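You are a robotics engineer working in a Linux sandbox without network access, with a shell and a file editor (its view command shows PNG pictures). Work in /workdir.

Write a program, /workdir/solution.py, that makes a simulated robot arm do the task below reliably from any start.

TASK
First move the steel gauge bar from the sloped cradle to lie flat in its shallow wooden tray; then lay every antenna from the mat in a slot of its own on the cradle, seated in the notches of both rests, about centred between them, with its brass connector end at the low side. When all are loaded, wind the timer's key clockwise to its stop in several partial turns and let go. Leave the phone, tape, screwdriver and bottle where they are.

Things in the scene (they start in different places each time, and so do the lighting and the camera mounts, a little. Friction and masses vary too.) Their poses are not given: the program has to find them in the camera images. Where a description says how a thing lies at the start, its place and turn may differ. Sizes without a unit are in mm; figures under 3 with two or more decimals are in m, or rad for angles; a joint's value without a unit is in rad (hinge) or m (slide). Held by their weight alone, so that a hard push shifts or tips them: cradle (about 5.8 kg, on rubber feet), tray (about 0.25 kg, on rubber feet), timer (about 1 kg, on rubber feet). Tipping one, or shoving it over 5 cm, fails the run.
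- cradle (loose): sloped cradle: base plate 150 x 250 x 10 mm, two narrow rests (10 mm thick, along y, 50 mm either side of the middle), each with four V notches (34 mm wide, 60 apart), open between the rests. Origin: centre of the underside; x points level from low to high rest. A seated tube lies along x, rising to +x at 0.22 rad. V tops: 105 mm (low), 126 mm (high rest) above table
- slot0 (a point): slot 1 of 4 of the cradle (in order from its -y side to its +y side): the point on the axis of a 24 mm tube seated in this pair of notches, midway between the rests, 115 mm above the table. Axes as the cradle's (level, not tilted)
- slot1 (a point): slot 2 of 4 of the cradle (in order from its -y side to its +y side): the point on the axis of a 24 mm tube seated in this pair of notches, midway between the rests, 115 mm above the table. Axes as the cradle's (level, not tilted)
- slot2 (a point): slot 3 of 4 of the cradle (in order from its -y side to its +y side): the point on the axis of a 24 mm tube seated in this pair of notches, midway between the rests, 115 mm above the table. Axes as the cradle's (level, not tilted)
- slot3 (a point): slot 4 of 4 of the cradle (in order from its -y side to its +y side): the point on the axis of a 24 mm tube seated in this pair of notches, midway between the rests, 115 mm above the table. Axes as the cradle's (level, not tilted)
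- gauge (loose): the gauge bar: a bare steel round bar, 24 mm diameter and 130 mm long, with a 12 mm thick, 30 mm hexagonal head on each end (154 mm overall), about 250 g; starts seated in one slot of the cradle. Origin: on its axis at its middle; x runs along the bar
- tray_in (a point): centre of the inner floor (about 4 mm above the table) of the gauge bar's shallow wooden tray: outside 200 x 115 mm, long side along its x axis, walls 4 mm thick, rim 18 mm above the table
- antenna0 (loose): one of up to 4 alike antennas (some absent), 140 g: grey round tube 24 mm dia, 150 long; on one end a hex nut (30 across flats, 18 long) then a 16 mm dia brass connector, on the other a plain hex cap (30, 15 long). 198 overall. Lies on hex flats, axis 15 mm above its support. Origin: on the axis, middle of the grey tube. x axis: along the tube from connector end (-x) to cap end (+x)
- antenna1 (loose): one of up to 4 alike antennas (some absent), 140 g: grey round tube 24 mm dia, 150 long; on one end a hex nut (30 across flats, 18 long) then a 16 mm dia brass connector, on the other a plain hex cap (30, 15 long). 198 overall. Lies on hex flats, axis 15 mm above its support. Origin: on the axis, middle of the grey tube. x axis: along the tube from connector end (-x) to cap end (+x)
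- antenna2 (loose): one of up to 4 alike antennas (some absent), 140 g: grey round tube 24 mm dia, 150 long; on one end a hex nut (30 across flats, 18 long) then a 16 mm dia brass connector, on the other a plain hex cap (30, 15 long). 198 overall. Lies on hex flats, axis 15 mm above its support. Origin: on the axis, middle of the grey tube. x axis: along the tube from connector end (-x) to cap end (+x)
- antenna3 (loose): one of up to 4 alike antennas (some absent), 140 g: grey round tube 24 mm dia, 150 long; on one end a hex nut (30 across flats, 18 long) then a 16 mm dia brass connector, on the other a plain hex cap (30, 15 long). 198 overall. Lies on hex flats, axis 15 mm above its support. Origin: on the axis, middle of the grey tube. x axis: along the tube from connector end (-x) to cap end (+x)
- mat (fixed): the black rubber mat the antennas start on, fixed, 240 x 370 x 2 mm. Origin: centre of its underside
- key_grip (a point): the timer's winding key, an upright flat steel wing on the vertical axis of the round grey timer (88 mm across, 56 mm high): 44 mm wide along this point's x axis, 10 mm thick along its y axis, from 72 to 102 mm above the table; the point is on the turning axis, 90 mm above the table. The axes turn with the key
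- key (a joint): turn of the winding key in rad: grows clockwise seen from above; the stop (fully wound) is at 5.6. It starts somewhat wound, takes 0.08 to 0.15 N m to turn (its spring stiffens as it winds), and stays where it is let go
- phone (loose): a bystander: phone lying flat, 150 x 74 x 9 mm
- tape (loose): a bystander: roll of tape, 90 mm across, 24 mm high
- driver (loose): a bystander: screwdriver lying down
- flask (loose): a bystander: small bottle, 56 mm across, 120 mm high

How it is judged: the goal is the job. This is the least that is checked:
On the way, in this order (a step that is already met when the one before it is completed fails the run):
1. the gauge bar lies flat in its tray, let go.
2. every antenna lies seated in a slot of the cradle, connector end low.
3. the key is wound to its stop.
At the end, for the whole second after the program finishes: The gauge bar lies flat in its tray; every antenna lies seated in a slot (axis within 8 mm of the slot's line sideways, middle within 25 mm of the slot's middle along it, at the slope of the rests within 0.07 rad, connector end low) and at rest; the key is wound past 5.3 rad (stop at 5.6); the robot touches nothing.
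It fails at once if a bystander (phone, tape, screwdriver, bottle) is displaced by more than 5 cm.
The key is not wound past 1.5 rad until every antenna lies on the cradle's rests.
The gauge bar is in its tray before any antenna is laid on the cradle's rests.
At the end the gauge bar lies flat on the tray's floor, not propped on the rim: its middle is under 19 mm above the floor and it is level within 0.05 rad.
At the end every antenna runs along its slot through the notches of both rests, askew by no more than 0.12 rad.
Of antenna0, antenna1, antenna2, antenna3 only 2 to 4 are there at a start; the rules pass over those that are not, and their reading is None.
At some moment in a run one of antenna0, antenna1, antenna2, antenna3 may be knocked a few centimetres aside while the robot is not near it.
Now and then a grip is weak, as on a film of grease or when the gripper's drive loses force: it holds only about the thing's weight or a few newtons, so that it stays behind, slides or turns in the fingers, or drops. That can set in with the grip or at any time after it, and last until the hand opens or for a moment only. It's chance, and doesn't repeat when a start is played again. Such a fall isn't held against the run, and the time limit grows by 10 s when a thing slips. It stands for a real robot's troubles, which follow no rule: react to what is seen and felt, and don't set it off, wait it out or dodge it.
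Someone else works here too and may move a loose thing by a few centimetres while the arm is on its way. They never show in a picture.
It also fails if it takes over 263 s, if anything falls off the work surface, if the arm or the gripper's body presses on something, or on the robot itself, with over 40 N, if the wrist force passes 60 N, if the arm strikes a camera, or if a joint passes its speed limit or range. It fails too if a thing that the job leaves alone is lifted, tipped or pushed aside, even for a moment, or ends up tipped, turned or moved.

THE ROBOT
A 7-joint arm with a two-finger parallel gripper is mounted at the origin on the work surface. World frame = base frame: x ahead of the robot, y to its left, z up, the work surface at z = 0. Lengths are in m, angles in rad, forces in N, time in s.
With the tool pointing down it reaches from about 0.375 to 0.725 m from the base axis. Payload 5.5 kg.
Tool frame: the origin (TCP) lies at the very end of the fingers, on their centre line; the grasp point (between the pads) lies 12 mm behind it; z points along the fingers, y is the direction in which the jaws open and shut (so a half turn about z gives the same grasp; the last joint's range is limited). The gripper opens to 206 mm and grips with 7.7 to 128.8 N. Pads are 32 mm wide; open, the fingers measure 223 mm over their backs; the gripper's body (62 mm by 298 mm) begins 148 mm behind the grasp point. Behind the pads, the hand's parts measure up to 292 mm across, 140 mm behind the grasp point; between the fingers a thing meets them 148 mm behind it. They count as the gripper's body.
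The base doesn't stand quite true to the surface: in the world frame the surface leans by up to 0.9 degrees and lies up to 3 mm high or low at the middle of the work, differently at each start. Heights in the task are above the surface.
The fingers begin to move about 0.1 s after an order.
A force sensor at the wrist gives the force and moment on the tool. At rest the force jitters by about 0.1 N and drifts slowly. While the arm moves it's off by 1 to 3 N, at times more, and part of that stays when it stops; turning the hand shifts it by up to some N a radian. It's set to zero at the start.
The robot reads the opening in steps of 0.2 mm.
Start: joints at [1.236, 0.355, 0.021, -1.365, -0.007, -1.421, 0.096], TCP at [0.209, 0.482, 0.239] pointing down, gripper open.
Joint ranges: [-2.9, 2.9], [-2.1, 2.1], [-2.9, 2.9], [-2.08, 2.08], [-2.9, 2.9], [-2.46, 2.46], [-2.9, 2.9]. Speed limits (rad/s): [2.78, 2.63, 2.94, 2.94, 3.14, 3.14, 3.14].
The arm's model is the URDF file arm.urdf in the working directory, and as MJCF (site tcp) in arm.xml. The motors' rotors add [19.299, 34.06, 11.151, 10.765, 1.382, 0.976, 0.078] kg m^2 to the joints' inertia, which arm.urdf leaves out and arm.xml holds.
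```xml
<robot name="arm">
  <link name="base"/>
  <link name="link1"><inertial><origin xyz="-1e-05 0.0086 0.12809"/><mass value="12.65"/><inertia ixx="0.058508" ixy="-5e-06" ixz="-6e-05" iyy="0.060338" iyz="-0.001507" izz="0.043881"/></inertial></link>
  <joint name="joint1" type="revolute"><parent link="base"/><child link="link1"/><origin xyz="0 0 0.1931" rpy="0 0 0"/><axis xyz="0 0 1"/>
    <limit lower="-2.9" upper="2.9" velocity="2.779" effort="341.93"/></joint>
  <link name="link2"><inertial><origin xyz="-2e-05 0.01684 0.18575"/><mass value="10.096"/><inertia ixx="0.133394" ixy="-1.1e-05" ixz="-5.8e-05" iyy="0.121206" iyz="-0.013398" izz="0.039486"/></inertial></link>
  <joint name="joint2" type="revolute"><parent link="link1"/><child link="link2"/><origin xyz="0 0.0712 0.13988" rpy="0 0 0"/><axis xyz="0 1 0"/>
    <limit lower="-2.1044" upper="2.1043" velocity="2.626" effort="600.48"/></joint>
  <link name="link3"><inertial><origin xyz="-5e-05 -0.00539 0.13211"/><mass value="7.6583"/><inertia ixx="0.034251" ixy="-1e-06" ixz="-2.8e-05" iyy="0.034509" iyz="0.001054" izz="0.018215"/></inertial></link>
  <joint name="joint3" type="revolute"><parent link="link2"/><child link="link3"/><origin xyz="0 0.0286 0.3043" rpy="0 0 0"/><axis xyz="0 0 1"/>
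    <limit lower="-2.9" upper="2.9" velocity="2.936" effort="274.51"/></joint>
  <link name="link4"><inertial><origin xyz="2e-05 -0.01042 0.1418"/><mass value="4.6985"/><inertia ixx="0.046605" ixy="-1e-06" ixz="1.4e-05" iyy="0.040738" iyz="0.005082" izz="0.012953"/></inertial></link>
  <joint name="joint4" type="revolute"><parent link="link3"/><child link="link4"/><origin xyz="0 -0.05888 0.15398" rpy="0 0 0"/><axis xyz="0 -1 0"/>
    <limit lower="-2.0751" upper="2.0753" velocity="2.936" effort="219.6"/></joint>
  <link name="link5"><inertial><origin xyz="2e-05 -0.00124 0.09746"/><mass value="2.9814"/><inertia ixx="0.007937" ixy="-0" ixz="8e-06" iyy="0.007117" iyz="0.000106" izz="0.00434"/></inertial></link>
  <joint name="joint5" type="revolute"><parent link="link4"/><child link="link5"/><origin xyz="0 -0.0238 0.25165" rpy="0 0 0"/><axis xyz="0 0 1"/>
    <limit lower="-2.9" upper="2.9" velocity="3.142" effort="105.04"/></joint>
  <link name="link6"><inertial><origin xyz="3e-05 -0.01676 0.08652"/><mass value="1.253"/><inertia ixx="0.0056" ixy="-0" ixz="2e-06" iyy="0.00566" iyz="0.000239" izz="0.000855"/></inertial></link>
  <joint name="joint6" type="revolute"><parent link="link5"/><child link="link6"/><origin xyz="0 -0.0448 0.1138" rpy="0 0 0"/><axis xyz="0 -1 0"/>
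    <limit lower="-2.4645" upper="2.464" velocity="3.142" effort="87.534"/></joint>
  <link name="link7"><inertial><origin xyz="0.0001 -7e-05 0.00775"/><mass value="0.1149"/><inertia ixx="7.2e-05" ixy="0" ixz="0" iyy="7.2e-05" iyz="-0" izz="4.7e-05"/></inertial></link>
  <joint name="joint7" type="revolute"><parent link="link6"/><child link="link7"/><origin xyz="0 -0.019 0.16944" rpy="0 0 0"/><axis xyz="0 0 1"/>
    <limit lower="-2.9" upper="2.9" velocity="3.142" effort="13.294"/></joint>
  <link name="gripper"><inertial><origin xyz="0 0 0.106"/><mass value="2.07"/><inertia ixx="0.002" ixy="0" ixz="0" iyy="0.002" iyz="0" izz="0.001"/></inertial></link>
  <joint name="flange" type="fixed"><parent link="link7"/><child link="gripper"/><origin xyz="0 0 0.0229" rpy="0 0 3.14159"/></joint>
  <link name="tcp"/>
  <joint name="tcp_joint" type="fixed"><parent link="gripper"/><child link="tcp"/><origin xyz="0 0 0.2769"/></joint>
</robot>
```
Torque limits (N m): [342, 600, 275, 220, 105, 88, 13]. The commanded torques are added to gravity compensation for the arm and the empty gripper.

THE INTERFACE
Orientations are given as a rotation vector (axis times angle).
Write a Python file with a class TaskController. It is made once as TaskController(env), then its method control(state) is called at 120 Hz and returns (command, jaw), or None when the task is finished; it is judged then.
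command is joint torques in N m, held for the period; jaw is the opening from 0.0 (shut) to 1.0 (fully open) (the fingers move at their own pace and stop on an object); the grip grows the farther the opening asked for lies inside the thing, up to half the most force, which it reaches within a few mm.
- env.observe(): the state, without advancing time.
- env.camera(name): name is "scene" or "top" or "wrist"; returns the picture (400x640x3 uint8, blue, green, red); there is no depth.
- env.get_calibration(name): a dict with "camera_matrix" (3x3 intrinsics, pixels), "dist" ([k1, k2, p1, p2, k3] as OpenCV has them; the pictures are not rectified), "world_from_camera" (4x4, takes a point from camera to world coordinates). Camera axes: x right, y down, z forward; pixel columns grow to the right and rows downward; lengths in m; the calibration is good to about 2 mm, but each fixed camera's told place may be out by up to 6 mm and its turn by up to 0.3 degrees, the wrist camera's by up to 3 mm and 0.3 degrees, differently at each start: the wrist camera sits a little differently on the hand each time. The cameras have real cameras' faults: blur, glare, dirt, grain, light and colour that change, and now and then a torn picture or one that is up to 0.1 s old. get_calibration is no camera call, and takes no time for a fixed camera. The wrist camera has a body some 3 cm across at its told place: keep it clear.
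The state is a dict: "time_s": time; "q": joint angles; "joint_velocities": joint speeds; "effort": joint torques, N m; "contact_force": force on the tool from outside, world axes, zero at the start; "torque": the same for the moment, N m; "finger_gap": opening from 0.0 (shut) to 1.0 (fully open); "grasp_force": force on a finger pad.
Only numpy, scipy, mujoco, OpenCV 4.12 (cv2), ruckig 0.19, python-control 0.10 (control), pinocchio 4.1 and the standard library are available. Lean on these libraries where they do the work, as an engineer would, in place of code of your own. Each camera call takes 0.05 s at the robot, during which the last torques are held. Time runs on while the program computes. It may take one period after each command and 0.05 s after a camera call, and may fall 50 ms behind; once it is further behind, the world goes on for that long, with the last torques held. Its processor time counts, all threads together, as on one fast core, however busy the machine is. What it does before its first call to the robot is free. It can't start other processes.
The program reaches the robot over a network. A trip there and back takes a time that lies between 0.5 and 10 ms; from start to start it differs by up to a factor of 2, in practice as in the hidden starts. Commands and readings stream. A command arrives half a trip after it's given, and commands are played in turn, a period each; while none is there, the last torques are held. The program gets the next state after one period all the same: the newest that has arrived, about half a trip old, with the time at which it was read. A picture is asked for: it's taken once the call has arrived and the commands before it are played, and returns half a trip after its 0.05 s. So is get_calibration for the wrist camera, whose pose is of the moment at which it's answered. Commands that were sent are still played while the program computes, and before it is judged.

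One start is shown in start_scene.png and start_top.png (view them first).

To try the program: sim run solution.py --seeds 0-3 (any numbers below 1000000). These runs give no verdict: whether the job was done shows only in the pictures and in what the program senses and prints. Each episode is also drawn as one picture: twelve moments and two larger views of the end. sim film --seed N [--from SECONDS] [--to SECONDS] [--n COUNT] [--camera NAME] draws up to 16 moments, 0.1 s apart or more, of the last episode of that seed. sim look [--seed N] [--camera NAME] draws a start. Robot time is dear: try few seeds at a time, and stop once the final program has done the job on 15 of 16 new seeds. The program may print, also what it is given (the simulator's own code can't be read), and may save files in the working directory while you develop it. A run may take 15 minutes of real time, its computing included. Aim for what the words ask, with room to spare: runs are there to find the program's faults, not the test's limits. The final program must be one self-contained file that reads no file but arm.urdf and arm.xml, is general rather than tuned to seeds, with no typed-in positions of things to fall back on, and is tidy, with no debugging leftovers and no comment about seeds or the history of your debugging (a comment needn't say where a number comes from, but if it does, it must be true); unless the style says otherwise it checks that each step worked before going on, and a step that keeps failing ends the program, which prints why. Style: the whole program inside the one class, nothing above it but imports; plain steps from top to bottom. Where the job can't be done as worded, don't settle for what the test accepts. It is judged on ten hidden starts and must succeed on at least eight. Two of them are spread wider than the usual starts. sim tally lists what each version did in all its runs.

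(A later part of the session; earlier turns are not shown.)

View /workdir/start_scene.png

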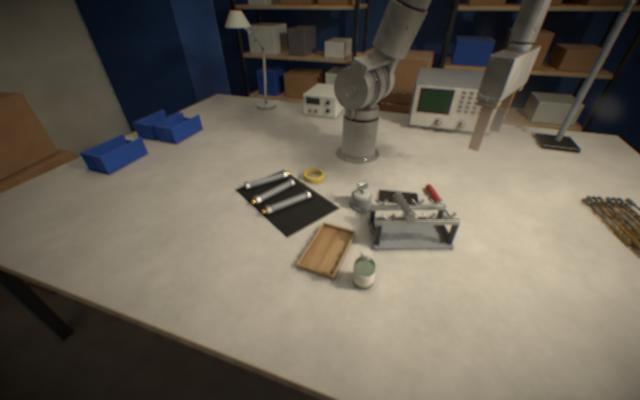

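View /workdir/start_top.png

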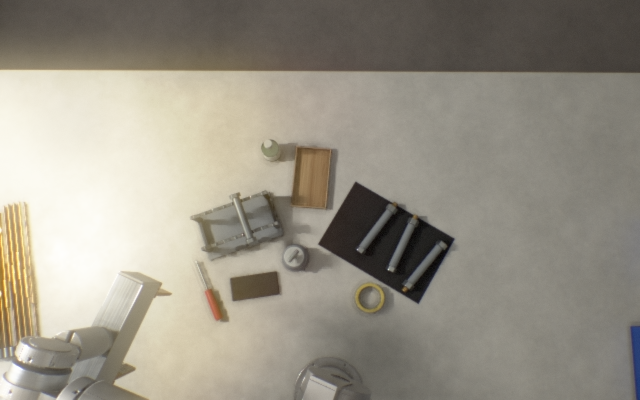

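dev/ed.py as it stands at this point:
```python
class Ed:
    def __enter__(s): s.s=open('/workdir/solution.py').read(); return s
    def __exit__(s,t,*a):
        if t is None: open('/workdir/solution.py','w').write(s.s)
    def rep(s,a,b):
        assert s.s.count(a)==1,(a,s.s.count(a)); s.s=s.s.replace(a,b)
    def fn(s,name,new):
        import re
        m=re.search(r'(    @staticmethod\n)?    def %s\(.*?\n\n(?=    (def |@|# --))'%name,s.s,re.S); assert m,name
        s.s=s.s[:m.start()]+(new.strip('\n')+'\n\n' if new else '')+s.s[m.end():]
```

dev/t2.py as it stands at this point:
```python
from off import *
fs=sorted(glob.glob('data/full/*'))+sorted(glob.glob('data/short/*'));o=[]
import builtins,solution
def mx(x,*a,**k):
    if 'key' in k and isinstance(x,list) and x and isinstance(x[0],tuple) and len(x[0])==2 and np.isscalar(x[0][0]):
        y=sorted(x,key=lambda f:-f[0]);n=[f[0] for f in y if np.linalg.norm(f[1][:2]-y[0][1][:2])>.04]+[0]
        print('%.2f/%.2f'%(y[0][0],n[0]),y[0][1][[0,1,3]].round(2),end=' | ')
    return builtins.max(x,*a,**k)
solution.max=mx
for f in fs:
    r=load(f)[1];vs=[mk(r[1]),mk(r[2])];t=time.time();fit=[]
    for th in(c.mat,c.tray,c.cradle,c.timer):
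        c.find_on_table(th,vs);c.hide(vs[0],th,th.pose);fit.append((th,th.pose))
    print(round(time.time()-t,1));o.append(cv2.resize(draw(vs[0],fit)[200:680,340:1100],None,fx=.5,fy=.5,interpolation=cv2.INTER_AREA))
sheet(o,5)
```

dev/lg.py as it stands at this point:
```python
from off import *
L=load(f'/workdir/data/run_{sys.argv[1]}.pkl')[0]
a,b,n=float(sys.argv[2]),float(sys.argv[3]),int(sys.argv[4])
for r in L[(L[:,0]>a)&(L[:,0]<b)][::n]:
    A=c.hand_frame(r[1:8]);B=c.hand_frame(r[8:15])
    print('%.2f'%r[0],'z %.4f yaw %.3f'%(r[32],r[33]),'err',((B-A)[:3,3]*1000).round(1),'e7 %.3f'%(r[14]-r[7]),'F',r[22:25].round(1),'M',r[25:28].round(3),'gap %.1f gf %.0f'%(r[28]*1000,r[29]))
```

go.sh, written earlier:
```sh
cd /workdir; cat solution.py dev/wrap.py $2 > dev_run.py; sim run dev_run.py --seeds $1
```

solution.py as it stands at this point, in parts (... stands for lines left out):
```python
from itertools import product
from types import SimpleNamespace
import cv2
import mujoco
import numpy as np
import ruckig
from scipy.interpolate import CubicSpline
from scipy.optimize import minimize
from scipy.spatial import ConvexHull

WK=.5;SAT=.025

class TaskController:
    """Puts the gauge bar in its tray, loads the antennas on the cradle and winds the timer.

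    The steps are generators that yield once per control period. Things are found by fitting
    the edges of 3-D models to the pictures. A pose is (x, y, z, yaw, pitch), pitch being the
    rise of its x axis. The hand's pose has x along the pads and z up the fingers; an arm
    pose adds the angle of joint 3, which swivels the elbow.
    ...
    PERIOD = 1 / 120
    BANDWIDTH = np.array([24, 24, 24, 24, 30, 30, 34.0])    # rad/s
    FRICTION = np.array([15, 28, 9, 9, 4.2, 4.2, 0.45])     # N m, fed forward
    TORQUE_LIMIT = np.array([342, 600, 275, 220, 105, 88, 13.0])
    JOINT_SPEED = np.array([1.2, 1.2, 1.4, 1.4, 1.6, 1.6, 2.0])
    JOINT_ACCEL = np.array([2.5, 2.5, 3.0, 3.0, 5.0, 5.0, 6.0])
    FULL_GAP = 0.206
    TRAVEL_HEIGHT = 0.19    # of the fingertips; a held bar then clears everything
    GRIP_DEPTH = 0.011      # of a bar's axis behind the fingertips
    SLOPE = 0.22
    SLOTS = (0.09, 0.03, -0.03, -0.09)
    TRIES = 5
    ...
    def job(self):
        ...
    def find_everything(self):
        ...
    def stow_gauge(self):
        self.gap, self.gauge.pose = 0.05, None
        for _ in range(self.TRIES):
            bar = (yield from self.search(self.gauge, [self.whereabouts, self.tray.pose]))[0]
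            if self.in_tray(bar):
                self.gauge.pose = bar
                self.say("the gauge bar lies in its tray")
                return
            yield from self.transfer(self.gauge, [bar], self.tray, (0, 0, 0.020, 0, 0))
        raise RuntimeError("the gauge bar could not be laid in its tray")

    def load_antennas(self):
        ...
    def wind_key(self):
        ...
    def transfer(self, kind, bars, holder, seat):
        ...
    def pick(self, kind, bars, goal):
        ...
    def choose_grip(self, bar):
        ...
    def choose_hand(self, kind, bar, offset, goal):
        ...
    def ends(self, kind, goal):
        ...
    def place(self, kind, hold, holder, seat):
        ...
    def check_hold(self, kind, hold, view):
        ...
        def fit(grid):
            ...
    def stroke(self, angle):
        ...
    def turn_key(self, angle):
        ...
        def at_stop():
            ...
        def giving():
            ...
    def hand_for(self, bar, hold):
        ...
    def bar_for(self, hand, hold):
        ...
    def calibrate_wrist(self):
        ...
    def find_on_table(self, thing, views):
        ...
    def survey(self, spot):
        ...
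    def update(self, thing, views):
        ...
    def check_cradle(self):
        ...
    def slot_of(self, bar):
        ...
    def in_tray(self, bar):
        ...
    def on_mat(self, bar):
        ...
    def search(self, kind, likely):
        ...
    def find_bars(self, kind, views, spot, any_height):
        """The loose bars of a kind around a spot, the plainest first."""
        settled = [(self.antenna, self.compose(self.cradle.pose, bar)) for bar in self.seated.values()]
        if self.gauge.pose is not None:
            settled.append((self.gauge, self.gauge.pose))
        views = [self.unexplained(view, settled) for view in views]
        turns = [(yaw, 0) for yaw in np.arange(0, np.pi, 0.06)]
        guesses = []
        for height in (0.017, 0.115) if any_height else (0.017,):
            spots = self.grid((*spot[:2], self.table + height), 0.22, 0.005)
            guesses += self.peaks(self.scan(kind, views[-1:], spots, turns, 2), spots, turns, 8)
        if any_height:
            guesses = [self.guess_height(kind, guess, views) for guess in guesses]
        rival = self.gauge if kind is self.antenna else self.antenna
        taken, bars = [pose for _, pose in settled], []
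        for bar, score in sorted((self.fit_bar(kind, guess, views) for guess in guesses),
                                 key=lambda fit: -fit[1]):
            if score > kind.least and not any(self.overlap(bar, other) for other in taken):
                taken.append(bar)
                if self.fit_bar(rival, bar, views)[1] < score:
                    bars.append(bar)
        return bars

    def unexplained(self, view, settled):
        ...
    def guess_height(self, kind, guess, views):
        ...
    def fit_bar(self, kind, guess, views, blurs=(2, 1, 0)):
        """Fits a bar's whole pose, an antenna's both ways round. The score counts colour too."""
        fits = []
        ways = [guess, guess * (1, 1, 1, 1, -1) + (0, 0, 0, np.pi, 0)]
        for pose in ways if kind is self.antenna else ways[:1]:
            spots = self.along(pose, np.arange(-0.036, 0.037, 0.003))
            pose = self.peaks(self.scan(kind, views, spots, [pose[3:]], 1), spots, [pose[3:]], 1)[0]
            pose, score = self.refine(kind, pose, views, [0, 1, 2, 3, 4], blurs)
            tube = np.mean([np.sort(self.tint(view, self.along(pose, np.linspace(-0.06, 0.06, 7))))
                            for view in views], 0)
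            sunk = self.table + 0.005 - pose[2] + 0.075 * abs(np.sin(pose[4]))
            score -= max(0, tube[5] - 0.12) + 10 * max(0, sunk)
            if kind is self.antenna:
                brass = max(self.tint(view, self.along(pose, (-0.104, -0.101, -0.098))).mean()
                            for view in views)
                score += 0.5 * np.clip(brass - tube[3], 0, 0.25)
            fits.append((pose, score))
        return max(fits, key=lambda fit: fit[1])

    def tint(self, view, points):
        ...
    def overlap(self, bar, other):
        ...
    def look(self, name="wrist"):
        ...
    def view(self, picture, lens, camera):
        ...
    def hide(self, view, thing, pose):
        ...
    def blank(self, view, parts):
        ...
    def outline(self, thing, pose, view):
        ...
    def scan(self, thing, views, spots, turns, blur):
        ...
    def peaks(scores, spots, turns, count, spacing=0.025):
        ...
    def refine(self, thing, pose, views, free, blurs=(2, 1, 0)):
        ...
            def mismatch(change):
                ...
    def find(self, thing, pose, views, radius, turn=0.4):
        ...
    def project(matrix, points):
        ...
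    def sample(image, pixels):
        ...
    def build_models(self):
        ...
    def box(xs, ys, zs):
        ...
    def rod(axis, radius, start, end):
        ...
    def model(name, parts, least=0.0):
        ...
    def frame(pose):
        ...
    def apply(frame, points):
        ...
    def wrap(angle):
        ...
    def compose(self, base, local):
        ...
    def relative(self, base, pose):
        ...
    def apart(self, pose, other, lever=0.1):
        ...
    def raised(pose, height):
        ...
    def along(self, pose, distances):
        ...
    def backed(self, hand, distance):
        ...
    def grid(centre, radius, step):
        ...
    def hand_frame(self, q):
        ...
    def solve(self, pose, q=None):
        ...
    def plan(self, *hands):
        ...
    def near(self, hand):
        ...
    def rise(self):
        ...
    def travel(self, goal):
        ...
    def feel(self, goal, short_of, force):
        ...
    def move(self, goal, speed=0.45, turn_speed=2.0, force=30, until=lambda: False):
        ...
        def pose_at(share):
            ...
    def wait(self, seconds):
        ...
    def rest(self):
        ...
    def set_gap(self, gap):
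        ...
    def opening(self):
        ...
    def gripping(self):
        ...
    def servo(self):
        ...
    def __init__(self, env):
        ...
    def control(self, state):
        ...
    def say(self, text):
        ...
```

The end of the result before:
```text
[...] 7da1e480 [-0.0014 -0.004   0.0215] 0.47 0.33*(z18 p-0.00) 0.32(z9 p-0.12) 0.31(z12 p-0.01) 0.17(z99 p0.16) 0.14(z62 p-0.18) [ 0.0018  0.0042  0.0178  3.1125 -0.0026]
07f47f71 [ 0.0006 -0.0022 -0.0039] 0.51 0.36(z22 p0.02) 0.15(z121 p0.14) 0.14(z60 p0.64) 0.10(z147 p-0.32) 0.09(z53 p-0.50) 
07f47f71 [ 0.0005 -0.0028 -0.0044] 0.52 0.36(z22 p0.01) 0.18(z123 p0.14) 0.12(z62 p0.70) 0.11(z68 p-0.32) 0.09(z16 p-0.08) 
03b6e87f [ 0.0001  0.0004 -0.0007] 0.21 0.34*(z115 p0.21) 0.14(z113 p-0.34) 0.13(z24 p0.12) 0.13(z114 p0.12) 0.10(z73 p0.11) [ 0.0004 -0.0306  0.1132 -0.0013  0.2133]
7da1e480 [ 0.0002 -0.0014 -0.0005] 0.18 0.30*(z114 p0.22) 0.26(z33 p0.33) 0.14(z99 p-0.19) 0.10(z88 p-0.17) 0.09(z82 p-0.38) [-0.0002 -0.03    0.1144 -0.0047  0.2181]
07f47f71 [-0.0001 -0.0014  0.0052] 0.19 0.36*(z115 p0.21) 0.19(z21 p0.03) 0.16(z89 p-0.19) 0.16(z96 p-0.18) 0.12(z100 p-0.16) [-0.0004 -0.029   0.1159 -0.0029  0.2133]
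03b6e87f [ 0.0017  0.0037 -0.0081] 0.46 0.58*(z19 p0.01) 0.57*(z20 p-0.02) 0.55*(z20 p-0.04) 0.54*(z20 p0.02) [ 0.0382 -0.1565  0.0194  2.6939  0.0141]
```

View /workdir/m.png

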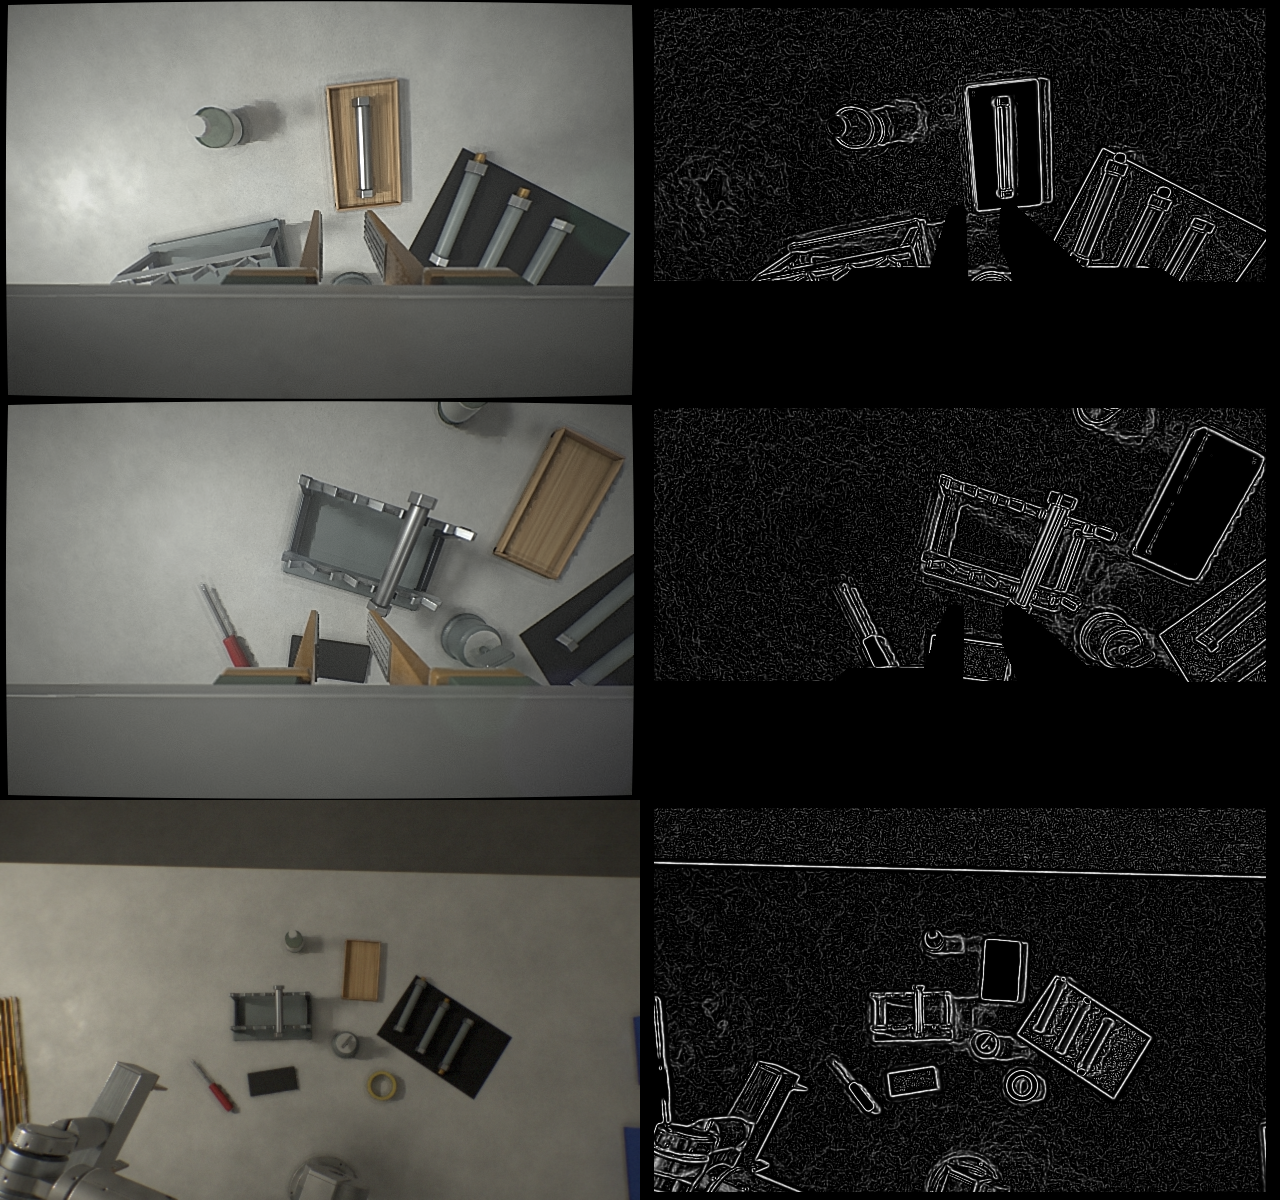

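```bash
cd /workdir/dev; python - <<'E'
from ed import Ed
with Ed() as e:
    e.rep("\nWK=.5;SAT=.025\n","\n");e.rep("wood * WK","wood / 2");e.rep("SAT","0.025")
    e.rep('''                brass = max(self.tint(view, self.along(pose, (-0.104, -0.101, -0.098))).mean()
                            for view in views)
                score += 0.5 * np.clip(brass - tube[3], 0, 0.25)
''','''                tip = self.along(pose, (-0.104, -0.101, -0.098))
                beside = self.apply(self.frame(pose), [(-0.104, -0.017, 0), (-0.104, 0.017, 0)])
                brass = max(self.tint(view, tip).mean() - max(tube[3], *self.tint(view, beside))
                            for view in views)
                score += 0.5 * np.clip(brass, 0, 0.25)
''')
    e.rep("views)[1] < score:","views)[1] < score + 0.05:")
    e.rep('''            bar = (yield from self.search(self.gauge, [self.whereabouts, self.tray.pose]))[0]
''','''            bars = yield from self.search(self.gauge, [self.whereabouts, self.tray.pose])
            bar = max(bars, key=lambda bar: self.in_tray(bar) or self.slot_of(bar) is not None)
''')
E
cd ..; python dev/t2.py | cut -d'|' -f2,3,4 | awk '{print $1,$6,$7,$8,$11,$12,$13,$14,$15,$16,$17}' | column -c 200; time sh dev/go.sh 2-3; grep -v "   bar" data/run_7da1e480.txt | tail -42
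```

```text
seed 2: ran (197.28 s, 10.18 s of it while the program computed)
  peaks (forces smoothed over 0.04 s; joint_speed as a share of its limit): {'wrist_N': 30.99, 'joint_speed': 0.64}; upsets: ['tray was moved 19 mm at 19.8 s', 'antenna3 knocked at 51.5 s']
  printed:
    tag 7da1e480
      21.5 s  the tray is not quite where it was
      30.0 s  the gauge bar lies in its tray
      34.2 s  0 of 3 antennas are seated
      55.5 s  1 of 3 antennas are seated
      92.2 s  2 of 3 antennas are seated
     113.8 s  3 of 3 antennas are seated
     127.0 s  the key has turned 1.90 rad
     136.7 s  the key has turned 3.61 rad
     146.8 s  the key has turned 5.51 rad
     153.7 s  the key has turned 6.59 rad
     163.8 s  the key has turned 8.49 rad
     170.9 s  the key has turned 9.65 rad
     179.3 s  the key has turned 11.55 rad
     187.6 s  the key has turned 12.44 rad
     196.0 s  the key has turned 14.34 rad
     196.0 s  stopped: the key could not be wound to its stop
seed 3: ran (183.22 s, 9.48 s of it while the program computed)
  peaks (forces smoothed over 0.04 s; joint_speed as a share of its limit): {'wrist_N': 33.53, 'joint_speed': 0.64}; upsets: ['tray was moved 25 mm at 4.7 s', 'antenna3 knocked at 32.2 s']
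  printed:
    tag 07f47f71
      18.1 s  the gauge bar slipped out of the hand
      31.1 s  the tray is not quite where it was
      40.8 s  the gauge bar lies in its tray
      44.7 s  0 of 3 antennas are seated
      63.6 s  1 of 3 antennas are seated
      82.3 s  2 of 3 antennas are seated
     102.7 s  3 of 3 antennas are seated
     116.9 s  the key has turned 1.90 rad
     124.9 s  the key has turned 3.59 rad
     135.0 s  the key has turned 5.49 rad
     142.1 s  the key has turned 6.67 rad
     152.2 s  the key has turned 8.57 rad
     159.2 s  the key has turned 9.73 rad
     167.4 s  the key has turned 10.54 rad
     175.8 s  the key has turned 12.44 rad
     181.9 s  the key has turned 13.03 rad
     181.9 s  stopped: the key could not be wound to its stop
seed 2 drawn, picture: /workdir/pics/film_43_2.png
seed 3 drawn, picture: /workdir/pics/film_43_3.png
2 run
  77.2 find antenna [0.5185 0.264  0.1105 0.0297 0.223 ] 0.47 [25]
  82.2 hold False {'way': 1, 'pitch': np.float64(0.0), 'along': np.float64(0.0), 'depth': np.float64(0.011)} antenna [0.5363 0.2634 0.1841 0.0408 0.22  ] 0.0 [26]
  82.2 find cradle [ 0.5403  0.1736 -0.0009  0.0413  0.    ] 0.236 [26]
  84.9 move stopped [0.5389 0.2637 0.1039 0.0413 0.22   0.    ] goal [0.5389 0.2637 0.1033 0.0413 0.22  ] F [-1.8244  3.6914  4.9993] M [1.1114 0.6098 0.0432]
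  88.7 find cradle [ 0.5401  0.1735 -0.0018  0.0392  0.    ] 0.203 [27, 28]
  88.7 seated [-0.0008  0.0912  0.1161 -0.0045  0.2236]
  88.7 seated [ 0.0004  0.031   0.1169 -0.0086  0.228 ]
  92.2 bars antenna [ 0.5109 -0.3364  0.0122  2.6525 -0.0162] 0.0 [29, 30]
  92.2 SAY 2 of 3 antennas are seated
  95.0 find antenna [ 0.5114 -0.3363  0.0122  2.6591 -0.0162] 0.517 [31]
 102.1 hold False {'way': -1, 'pitch': np.float64(-0.0), 'along': np.float64(0.0), 'depth': np.float64(0.011)} antenna [0.5413 0.1435 0.1832 6.3224 0.22  ] 0.0 [32]
 102.1 find cradle [ 0.54    0.1736 -0.0018  0.0377  0.    ] 0.283 [32]
 104.7 move stopped [ 0.5435  0.1438  0.105   3.1793 -0.22    0.    ] goal [ 0.5435  0.1438  0.1025  3.1793 -0.22  ] F [-0.3988  5.2866  2.1881] M [1.2416 0.6469 0.0775]
 109.9 find cradle [ 0.5401  0.1735 -0.0019  0.0387  0.    ] 0.241 [33, 34]
 109.9 seated [-0.0007  0.0912  0.1161 -0.0051  0.2242]
 109.9 seated [ 0.0005  0.031   0.117  -0.0076  0.2256]
 109.9 seated [ 0.0006 -0.0291  0.1165 -0.0079  0.2215]
 113.8 SAY 3 of 3 antennas are seated
 117.3 find timer [ 0.4546 -0.0604 -0.0026  0.0409  0.    ] 0.38 [37, 38]
 119.2 find timer [ 0.4548 -0.0606 -0.0026 -0.7018  0.    ] 0.339 [39]
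 127.0 SAY the key has turned 1.90 rad
 129.3 find timer [ 0.4562 -0.0594 -0.0026 -2.6213  0.    ] 0.316 [40]
 135.2 move stopped [ 0.4562 -0.0594  0.0754 -1.1309  0.      0.    ] goal [ 0.4562 -0.0594  0.0754 -1.3205  0.    ] F [ -7.3057 -10.7715  26.8407] M [-2.7694  2.2763  0.0672]
 136.7 SAY the key has turned 3.61 rad
 139.1 find timer [ 0.4552 -0.0583 -0.0026 -4.2725  0.    ] 0.293 [41]
 146.8 SAY the key has turned 5.51 rad
 147.4 find timer [ 0.4553 -0.0582 -0.0026 -6.1583  0.    ] 0.343 [42]
 152.2 move stopped [ 0.4553 -0.0582  0.0754 -0.8838  0.      0.    ] goal [ 0.4553 -0.0582  0.0754 -1.7084  0.    ] F [-6.6765 -2.5547 15.5543] M [-0.1684  2.1619  0.1376]
 153.7 SAY the key has turned 6.59 rad
 156.1 find timer [ 0.4539 -0.0569 -0.0026 -7.167   0.    ] 0.3 [43]
 163.8 SAY the key has turned 8.49 rad
 164.4 find timer [ 0.4534 -0.0567 -0.0026 -9.0628  0.    ] 0.315 [44]
 169.4 move stopped [ 0.4534 -0.0567  0.0754 -0.7443  0.      0.    ] goal [ 0.4534 -0.0567  0.0754 -1.4838  0.    ] F [-6.1797  0.0775 13.6035] M [0.8358 2.0801 0.1169]
 170.9 SAY the key has turned 9.65 rad
 171.5 find timer [  0.4534  -0.0561  -0.0026 -10.169    0.    ] 0.331 [45]
 179.3 SAY the key has turned 11.55 rad
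 181.6 find timer [  0.4544  -0.0547  -0.0026 -12.0473   0.    ] 0.316 [46]
 186.1 move stopped [ 0.4544 -0.0547  0.0754 -0.2947  0.      0.    ] goal [ 0.4544 -0.0547  0.0754 -1.3043  0.    ] F [-4.9856 -1.2383 10.952 ] M [0.1868 1.9039 0.0925]
 187.6 SAY the key has turned 12.44 rad
 188.2 find timer [  0.454   -0.0543  -0.0026 -12.861    0.    ] 0.339 [47]
 196.0 SAY the key has turned 14.34 rad
 196.0 SAY stopped: the key could not be wound to its stop
bash: column: command not found

real	3m35.510s
user	0m0.023s
sys	0m0.011s
```

```bash
cd /workdir; python dev/lg.py 7da1e480 121.3 126 16 | cut -d' ' -f1,5- ; echo; python dev/lg.py 7da1e480 141 146 16| cut -d' ' -f1,5-; echo; python dev/lg.py 7da1e480 158.3 162.5 16| cut -d' ' -f1,5-; awk '$1>60&&$1<78' data/run_7da1e480.txt; awk '$1>13&&$1<31' data/run_07f47f71.txt
```

```text
121.31 -0.721 err [-0.  -0.1 -0. ] e7 -0.000 F [-0.6  0.  -0. ] M [ 0.016 -0.01  -0.004] gap 34.0 gf 0
121.44 -0.721 err [ 0.  -0.1  0. ] e7 -0.000 F [-0.7 -0.3 -0. ] M [ 0.018 -0.002 -0.006] gap 34.0 gf 0
121.58 -0.721 err [-0.  -0.1  0. ] e7 -0.000 F [-0.5 -0.1 -0.5] M [ 0.016 -0.009 -0.01 ] gap 34.0 gf 0
121.71 -0.721 err [ 0.  -0.1 -0. ] e7 -0.000 F [-0.7  0.1 -0. ] M [ 0.006 -0.005 -0.009] gap 34.0 gf 0
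121.84 -0.721 err [-0.  -0.1 -0.1] e7 -0.000 F [-0.9 -0.2  0.3] M [-0.006  0.006 -0.009] gap 29.9 gf 0
121.97 -0.721 err [-0.  -0.1 -0.1] e7 -0.000 F [-3.2 -1.5  4.3] M [-0.14   0.486 -0.019] gap 9.8 gf 64
122.11 -0.721 err [-0.1 -0.1 -0.1] e7 -0.000 F [-2.8 -0.9  4.3] M [-0.016  0.46  -0.004] gap 9.8 gf 64
122.24 -0.751 err [-0.  -0.1 -0. ] e7 0.002 F [-3.  -0.4  4.6] M [0.017 0.662 0.098] gap 9.8 gf 64
122.38 -0.829 err [-0.  -0.2 -0. ] e7 0.000 F [-3.9 -1.   5.4] M [-0.089  0.88   0.093] gap 9.8 gf 64
122.51 -0.909 err [-0.1 -0.2 -0.1] e7 -0.000 F [-4.5 -1.7  6.6] M [-0.17   1.102  0.095] gap 9.8 gf 64
122.64 -0.989 err [-0.1 -0.1 -0.1] e7 -0.000 F [-5.4 -1.4  6.4] M [-0.238  1.318  0.092] gap 9.8 gf 64
122.78 -1.069 err [-0.1 -0.1 -0.1] e7 -0.000 F [-5.6 -1.6  6.8] M [-0.296  1.538  0.099] gap 9.8 gf 64
122.91 -1.149 err [-0.1 -0.2 -0.1] e7 -0.000 F [-6.6 -1.7  7.2] M [-0.357  1.759  0.099] gap 9.8 gf 64
123.04 -1.229 err [-0.1 -0.2 -0.1] e7 -0.000 F [-7.4 -1.9  8.4] M [-0.394  1.973  0.101] gap 9.8 gf 64
123.17 -1.309 err [-0.1 -0.1 -0.1] e7 -0.000 F [-5.4 -1.2  5.1] M [-0.122  1.316  0.098] gap 9.8 gf 64
123.31 -1.389 err [-0.1 -0.2 -0.1] e7 -0.000 F [-5.6 -1.5  5.8] M [-0.113  1.522  0.105] gap 9.8 gf 64
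123.44 -1.469 err [-0.1 -0.2 -0.1] e7 -0.000 F [-6.2 -0.9  6.7] M [-0.096  1.732  0.107] gap 9.8 gf 64
123.58 -1.549 err [-0.1 -0.1 -0.1] e7 -0.000 F [-7.1 -1.5  7.3] M [-0.268  1.946  0.105] gap 9.8 gf 64
123.71 -1.629 err [-0.1 -0.1 -0.1] e7 0.000 F [-5.1 -1.6  5.6] M [-0.198  1.473  0.105] gap 9.8 gf 64
123.84 -1.709 err [-0.1 -0.1 -0.1] e7 -0.000 F [-6.2 -1.2  5.8] M [-0.149  1.674  0.106] gap 9.8 gf 64
123.97 -1.789 err [-0.1 -0.1 -0.1] e7 -0.000 F [-6.6 -0.9  6.3] M [-0.088  1.882  0.11 ] gap 9.8 gf 64
124.11 -1.869 err [-0.1 -0.1 -0.1] e7 -0.000 F [-7.  -0.7  6.3] M [-0.005  1.97   0.11 ] gap 9.8 gf 64
124.24 -1.949 err [-0.1  0.1 -0.1] e7 -0.000 F [-6.5 -2.   7.1] M [-0.394  1.774  0.109] gap 9.8 gf 64
124.38 -2.029 err [-0.1  0.  -0.1] e7 -0.000 F [-7.  -1.3  6.9] M [-0.291  1.952  0.116] gap 9.8 gf 64
124.51 -2.109 err [-0.1  0.  -0.1] e7 -0.000 F [-7.6 -1.4  7.7] M [-0.185  2.128  0.119] gap 9.8 gf 64
124.64 -2.189 err [-0.1  0.  -0.1] e7 -0.000 F [-5.9 -0.6  5.7] M [0.127 1.747 0.123] gap 9.8 gf 64
124.78 -2.269 err [-0.1  0.1 -0.1] e7 -0.000 F [-6.7 -0.3  6. ] M [0.273 1.895 0.121] gap 9.8 gf 64
124.91 -2.349 err [-0.1  0.  -0.1] e7 -0.000 F [-5.7  0.1  5.3] M [0.442 1.602 0.131] gap 9.8 gf 64
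125.04 -2.429 err [-0.1  0.1 -0.1] e7 -0.000 F [-5.9  1.1  4.9] M [0.61  1.728 0.123] gap 9.8 gf 64
125.17 -2.509 err [-0.1  0.1 -0.1] e7 0.000 F [-4.9  1.4  4.2] M [0.755 1.522 0.129] gap 9.8 gf 64
125.31 -2.588 err [-0.1  0.1 -0.1] e7 0.001 F [-5.   1.7  4.1] M [0.926 1.617 0.12 ] gap 9.8 gf 64
125.44 -2.621 err [-0.  0. -0.] e7 0.000 F [-3.9  1.8  1.2] M [0.856 1.175 0.112] gap 9.8 gf 64
125.58 -2.621 err [ 0.   0.1 -0.1] e7 0.001 F [-4.1  1.9  1. ] M [0.856 1.178 0.112] gap 9.8 gf 64
125.71 -2.614 err [ 0.1  0.1 -0. ] e7 0.003 F [-1.   2.1  0.6] M [ 0.82   0.314 -0.038] gap 9.8 gf 64
125.84 -2.611 err [0.2 0.1 0. ] e7 0.002 F [-0.8  1.9 -0.8] M [ 0.835  0.197 -0.032] gap 9.8 gf 64
125.97 -2.611 err [0.2 0.  0. ] e7 0.002 F [-0.4  0.9 -0.1] M [ 0.03  -0.025  0.   ] gap 14.0 gf 0

141.01 2.025 err [-0.   0.1 -0. ] e7 0.001 F [ 0.   0.3 -0.1] M [-0.009 -0.003  0.006] gap 34.0 gf 0
141.14 2.025 err [-0.   0.1  0. ] e7 0.001 F [-0.1  0.6  0.1] M [-0.01  -0.001  0.01 ] gap 34.0 gf 0
141.28 2.025 err [ 0.   0.1 -0. ] e7 0.001 F [0.2 0.5 0.1] M [-0.009 -0.017  0.003] gap 34.0 gf 0
141.41 2.025 err [ 0.   0.1 -0. ] e7 0.001 F [ 0.3  0.2 -0.5] M [-0.005 -0.001  0.001] gap 34.0 gf 0
141.54 2.025 err [-0.   0.1 -0.1] e7 -0.000 F [0.6 0.  0.1] M [-0.01  -0.05   0.004] gap 34.0 gf 0
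141.68 2.025 err [ 0.   0.1 -0.1] e7 -0.000 F [ 0.2  0.4 -0.2] M [-0.002 -0.03   0.   ] gap 28.5 gf 0
141.81 2.025 err [ 0.   0.1 -0.1] e7 -0.000 F [ 1.3  0.7 -1. ] M [ 0.356 -0.696 -0.013] gap 9.8 gf 64
141.94 2.025 err [ 0.   0.1 -0.1] e7 -0.001 F [ 1.6  1.  -0.7] M [ 0.349 -0.697 -0.011] gap 9.8 gf 64
142.07 1.990 err [ 0.   0.1 -0. ] e7 -0.006 F [-0.1  1.5  0.4] M [ 0.558 -0.185  0.125] gap 9.8 gf 64
142.21 1.912 err [ 0.   0.2 -0.1] e7 -0.003 F [-0.4  1.5  0.6] M [ 0.407 -0.128  0.11 ] gap 9.8 gf 64
142.34 1.832 err [-0.   0.1 -0.1] e7 -0.001 F [-0.3  1.6 -0. ] M [ 0.365 -0.091  0.109] gap 9.8 gf 64
142.47 1.752 err [-0.   0.1 -0.1] e7 -0.000 F [-0.3  0.2 -0.3] M [ 0.248 -0.054  0.109] gap 9.8 gf 64
142.61 1.672 err [ 0.   0.1 -0. ] e7 -0.000 F [0.  0.3 0.2] M [ 0.243 -0.004  0.111] gap 9.8 gf 64
142.74 1.592 err [-0.   0.1 -0.1] e7 -0.000 F [-0.3  0.4  0.2] M [0.226 0.034 0.109] gap 9.8 gf 64
142.88 1.512 err [-0.   0.1 -0.1] e7 -0.000 F [-0.   0.1  0.3] M [0.212 0.115 0.109] gap 9.8 gf 64
143.01 1.432 err [-0.   0.1 -0.1] e7 -0.000 F [-0.8  0.2  0. ] M [0.201 0.251 0.113] gap 9.8 gf 64
143.14 1.352 err [ 0.   0.1 -0.1] e7 -0.000 F [-1.1  0.2  0.5] M [0.225 0.277 0.108] gap 9.8 gf 64
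143.28 1.272 err [-0.   0.  -0.1] e7 -0.000 F [-1.3  0.1  0.1] M [0.378 0.406 0.099] gap 9.8 gf 64
143.41 1.192 err [-0.  -0.1 -0.1] e7 0.000 F [-1.3  0.6 -0.2] M [0.278 0.545 0.098] gap 9.8 gf 64
143.54 1.112 err [-0.  -0.1 -0. ] e7 -0.000 F [-2.1 -0.6  0.2] M [0.18  0.663 0.11 ] gap 9.8 gf 64
143.68 1.032 err [-0.  -0.1 -0.1] e7 -0.000 F [-2.1 -0.3  1.2] M [0.081 0.795 0.124] gap 9.8 gf 64
143.81 0.952 err [-0.  -0.1 -0. ] e7 -0.000 F [-2.2  0.   1.4] M [0.073 0.794 0.122] gap 9.8 gf 64
143.94 0.872 err [-0.  -0.1 -0.1] e7 -0.000 F [-2.2 -1.   1.5] M [0.091 0.835 0.124] gap 9.8 gf 64
144.07 0.792 err [-0.  -0.1 -0.1] e7 -0.000 F [-1.9 -1.2  2.1] M [0.036 0.942 0.134] gap 9.8 gf 64
144.21 0.712 err [-0.1 -0.1 -0.1] e7 -0.000 F [-2.6 -1.5  3.5] M [-0.126  1.033  0.137] gap 9.8 gf 64
144.34 0.632 err [ 0.  -0.1 -0. ] e7 -0.000 F [-2.2 -1.8  4.5] M [-0.328  0.948  0.151] gap 9.8 gf 64
144.47 0.552 err [-0.  -0.1 -0. ] e7 0.000 F [-1.8 -3.   6.4] M [-0.537  0.899  0.151] gap 9.8 gf 64
144.61 0.472 err [ 0.  -0.1 -0. ] e7 -0.000 F [-1.9 -3.5  7.5] M [-0.745  0.838  0.146] gap 9.8 gf 64
144.74 0.392 err [ 0.  -0.1 -0. ] e7 -0.000 F [-2.1 -4.5  9. ] M [-0.952  0.816  0.145] gap 9.8 gf 64
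144.88 0.312 err [ 0.  -0.1  0. ] e7 -0.000 F [-1.7 -4.3 10.6] M [-1.168  0.809  0.152] gap 9.8 gf 64
145.01 0.232 err [ 0.  -0.1  0. ] e7 0.000 F [-1.7 -5.6 12.1] M [-1.379  0.807  0.153] gap 9.8 gf 64
145.14 0.154 err [ 0.  -0.2 -0. ] e7 0.001 F [-1.9 -6.5 13.9] M [-1.591  0.819  0.144] gap 9.8 gf 64
145.28 0.125 err [ 0.1 -0.2  0. ] e7 0.000 F [-1.9 -7.  14.4] M [-1.665  0.813  0.144] gap 9.8 gf 64
145.41 0.125 err [ 0.1 -0.1  0. ] e7 0.001 F [-1.8 -6.6 14.5] M [-1.66   0.818  0.144] gap 9.8 gf 64
145.54 0.133 err [ 0.1 -0.1  0. ] e7 0.003 F [-0.3 -5.2 13.4] M [-1.183  0.336 -0.027] gap 9.8 gf 64
145.68 0.135 err [ 0.1 -0.1 -0. ] e7 0.002 F [-0.4 -5.3 13.3] M [-1.181  0.341 -0.014] gap 9.8 gf 64
145.81 0.135 err [ 0.  -0.1 -0. ] e7 0.002 F [ 0.3 -0.4  0.7] M [-0.03  -0.081  0.   ] gap 15.3 gf 0
145.94 0.135 err [ 0. -0. -0.] e7 0.002 F [-0.1 -0.4 -0. ] M [ 0.008  0.005 -0.002] gap 32.5 gf 0

158.31 2.262 err [-0.  -0.2  0. ] e7 0.000 F [0.3 0.6 0.1] M [-0.003 -0.013  0.014] gap 34.0 gf 0
158.44 2.262 err [ 0. -0. -0.] e7 0.000 F [-0.2  0.4 -0.2] M [ 0.002 -0.042  0.002] gap 34.0 gf 0
158.57 2.262 err [ 0. -0. -0.] e7 0.000 F [ 0.   0.2 -0.1] M [-0.003 -0.005  0.01 ] gap 34.0 gf 0
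158.71 2.262 err [ 0.  -0.1 -0.1] e7 0.000 F [ 0.1  0.4 -0.1] M [ 0.003 -0.026  0.006] gap 25.3 gf 0
158.84 2.262 err [ 0.   0.  -0.1] e7 0.000 F [ 1.3  1.9 -0.2] M [ 0.662 -0.681  0.014] gap 9.8 gf 64
158.97 2.261 err [ 0.   0.  -0.1] e7 -0.001 F [ 1.   1.7 -0.3] M [ 0.669 -0.68   0.048] gap 9.8 gf 64
159.11 2.219 err [ 0.  -0.  -0.1] e7 -0.002 F [-0.7  2.1  1.6] M [0.721 0.038 0.124] gap 9.8 gf 64
159.24 2.139 err [-0.   0.  -0.1] e7 -0.001 F [-0.9  1.8  1.5] M [0.749 0.082 0.131] gap 9.8 gf 64
159.38 2.059 err [ 0.   0.  -0.1] e7 -0.001 F [-0.6  1.8  1.4] M [0.744 0.139 0.126] gap 9.8 gf 64
159.51 1.979 err [ 0.  -0.  -0.1] e7 -0.000 F [-1.8  0.7  1.8] M [0.575 0.167 0.118] gap 9.8 gf 64
159.64 1.899 err [ 0. -0. -0.] e7 -0.000 F [-1.   1.3  1.2] M [0.579 0.175 0.121] gap 9.8 gf 64
159.78 1.819 err [ 0. -0. -0.] e7 -0.000 F [-1.   1.   0.6] M [0.618 0.277 0.115] gap 9.8 gf 64
159.91 1.739 err [-0.1 -0.  -0.1] e7 -0.000 F [-1.   1.3  1.6] M [0.645 0.427 0.127] gap 9.8 gf 64
160.04 1.659 err [-0.  -0.  -0.1] e7 -0.000 F [-0.8  1.1  2.3] M [0.565 0.44  0.127] gap 9.8 gf 64
160.18 1.579 err [-0.  -0.  -0.1] e7 0.000 F [-1.3  0.8  1.4] M [0.474 0.417 0.118] gap 9.8 gf 64
160.31 1.499 err [-0.1  0.  -0.1] e7 0.000 F [-1.6  0.6  2. ] M [0.417 0.562 0.125] gap 9.8 gf 64
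160.44 1.419 err [-0.  -0.  -0.1] e7 -0.000 F [-2.2  0.5  2.8] M [0.373 0.707 0.131] gap 9.8 gf 64
160.57 1.339 err [-0.1 -0.  -0.1] e7 -0.000 F [-2.2  0.4  2.8] M [0.427 0.742 0.136] gap 9.8 gf 64
160.71 1.259 err [-0. -0. -0.] e7 -0.000 F [-2.1  0.6  2.4] M [0.499 0.757 0.137] gap 9.8 gf 64
160.84 1.179 err [-0.  -0.  -0.1] e7 -0.000 F [-2.1  0.7  3.2] M [0.571 0.761 0.131] gap 9.8 gf 64
160.97 1.099 err [-0.  -0.  -0.1] e7 0.000 F [-1.8  0.6  2.8] M [0.578 0.807 0.137] gap 9.8 gf 64
161.11 1.019 err [-0.  -0.  -0.1] e7 -0.000 F [-3.1  0.1  2.9] M [0.492 0.942 0.144] gap 9.8 gf 64
161.24 0.939 err [-0.  -0.  -0.1] e7 -0.000 F [-2.9  0.   4.3] M [0.411 1.102 0.159] gap 9.8 gf 64
161.38 0.859 err [-0.   0.  -0.1] e7 -0.000 F [-2.8 -0.1  4.6] M [0.323 0.997 0.153] gap 9.8 gf 64
161.51 0.779 err [-0.1 -0.  -0.1] e7 0.000 F [-2.7 -0.8  5. ] M [0.309 0.979 0.158] gap 9.8 gf 64
161.64 0.699 err [-0. -0. -0.] e7 -0.000 F [-2.7 -0.5  5.3] M [0.297 1.044 0.154] gap 9.8 gf 64
161.78 0.619 err [-0.1 -0.  -0.1] e7 -0.000 F [-3.3 -0.6  5.9] M [0.258 1.178 0.164] gap 9.8 gf 65
161.91 0.539 err [-0.1 -0.  -0.1] e7 -0.000 F [-3.4 -0.7  6.6] M [0.2   1.348 0.17 ] gap 9.8 gf 65
162.04 0.459 err [-0.1 -0.  -0.1] e7 -0.000 F [-4.  -1.2  7.4] M [0.175 1.546 0.202] gap 9.8 gf 65
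162.18 0.384 err [-0.1 -0.  -0.1] e7 0.001 F [-4.1 -0.9  7.7] M [0.284 1.604 0.188] gap 9.8 gf 65
162.31 0.362 err [-0.  -0.  -0.1] e7 0.000 F [-4.4 -0.9  7.6] M [0.323 1.622 0.197] gap 9.8 gf 65
162.44 0.363 err [-0.1 -0.1 -0.1] e7 0.001 F [-4.3 -1.   7.9] M [0.324 1.618 0.2  ] gap 9.8 gf 65
  64.9 hold False {'way': 1, 'pitch': np.float64(0.0), 'along': np.float64(0.0), 'depth': np.float64(0.011)} antenna [0.539  0.2033 0.1843 0.0372 0.22  ] 0.0 [20]
  64.9 find cradle [ 0.5406  0.1738 -0.0007  0.0384  0.    ] 0.259 [20]
  67.4 move stopped [0.5418 0.2039 0.1059 0.0384 0.22   0.    ] goal [0.5418 0.2039 0.1036 0.0384 0.22  ] F [-2.3124  3.1258  6.4405] M [0.9318 0.4971 0.0604]
  71.2 find cradle [ 0.5399  0.1735 -0.0014  0.0387  0.    ] 0.174 [21, 22]
  71.2    bar antenna [0.5181 0.2638 0.1104 0.0338 0.2224] 0.422
  71.2    bar antenna [0.5394 0.2045 0.1155 0.0313 0.2288] 0.449
  71.2 seated [ 0.0007  0.031   0.1168 -0.0075  0.2288]
  73.8 find cradle [ 0.54    0.1734 -0.0009  0.0408  0.    ] 0.207 [23, 24]
  73.8    bar antenna [0.5181 0.2638 0.1105 0.0324 0.223 ] 0.358
  73.8    bar antenna [ 0.5155  0.2638  0.1095  3.1728 -0.2216] 0.288
  73.8    bar antenna [0.513  0.2459 0.1339 0.0383 0.2378] 0.234
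  73.8    bar antenna [0.5181 0.2638 0.1105 0.0321 0.224 ] 0.358
  73.8    bar antenna [0.513  0.2459 0.1338 0.0367 0.2379] 0.235
  73.8 bars antenna [0.5181 0.2638 0.1105 0.0324 0.223 ] 0.0 [23, 24]
  77.2 find antenna [0.5185 0.264  0.1105 0.0297 0.223 ] 0.47 [25]
  14.7 find gauge bar [0.6431 0.1376 0.1149 0.2354 0.2184] 0.421 [6]
  18.1 move stopped [0.6455 0.1381 0.1303 0.2354 0.2184 0.    ] goal [0.6455 0.1381 0.19   0.2354 0.2184] F [ 0.8931 -0.0013  3.1773] M [-0.0378  0.2873  0.0041]
  18.1 SAY the gauge bar slipped out of the hand
  21.9 find cradle [0.6367 0.1664 0.0003 0.2343 0.    ] 0.194 [7, 8]
  21.9    bar gauge bar [0.641  0.1375 0.114  0.2321 0.228 ] 0.339
  21.9    bar gauge bar [0.641  0.1375 0.114  0.232  0.2311] 0.336
  21.9    bar antenna [0.6285 0.1346 0.112  0.2304 0.2182] 0.26
  21.9 bars gauge bar [0.641  0.1375 0.114  0.2321 0.228 ] 0.0 [7, 8]
  25.0 find gauge bar [0.6409 0.137  0.114  0.2363 0.228 ] 0.42 [9]
```

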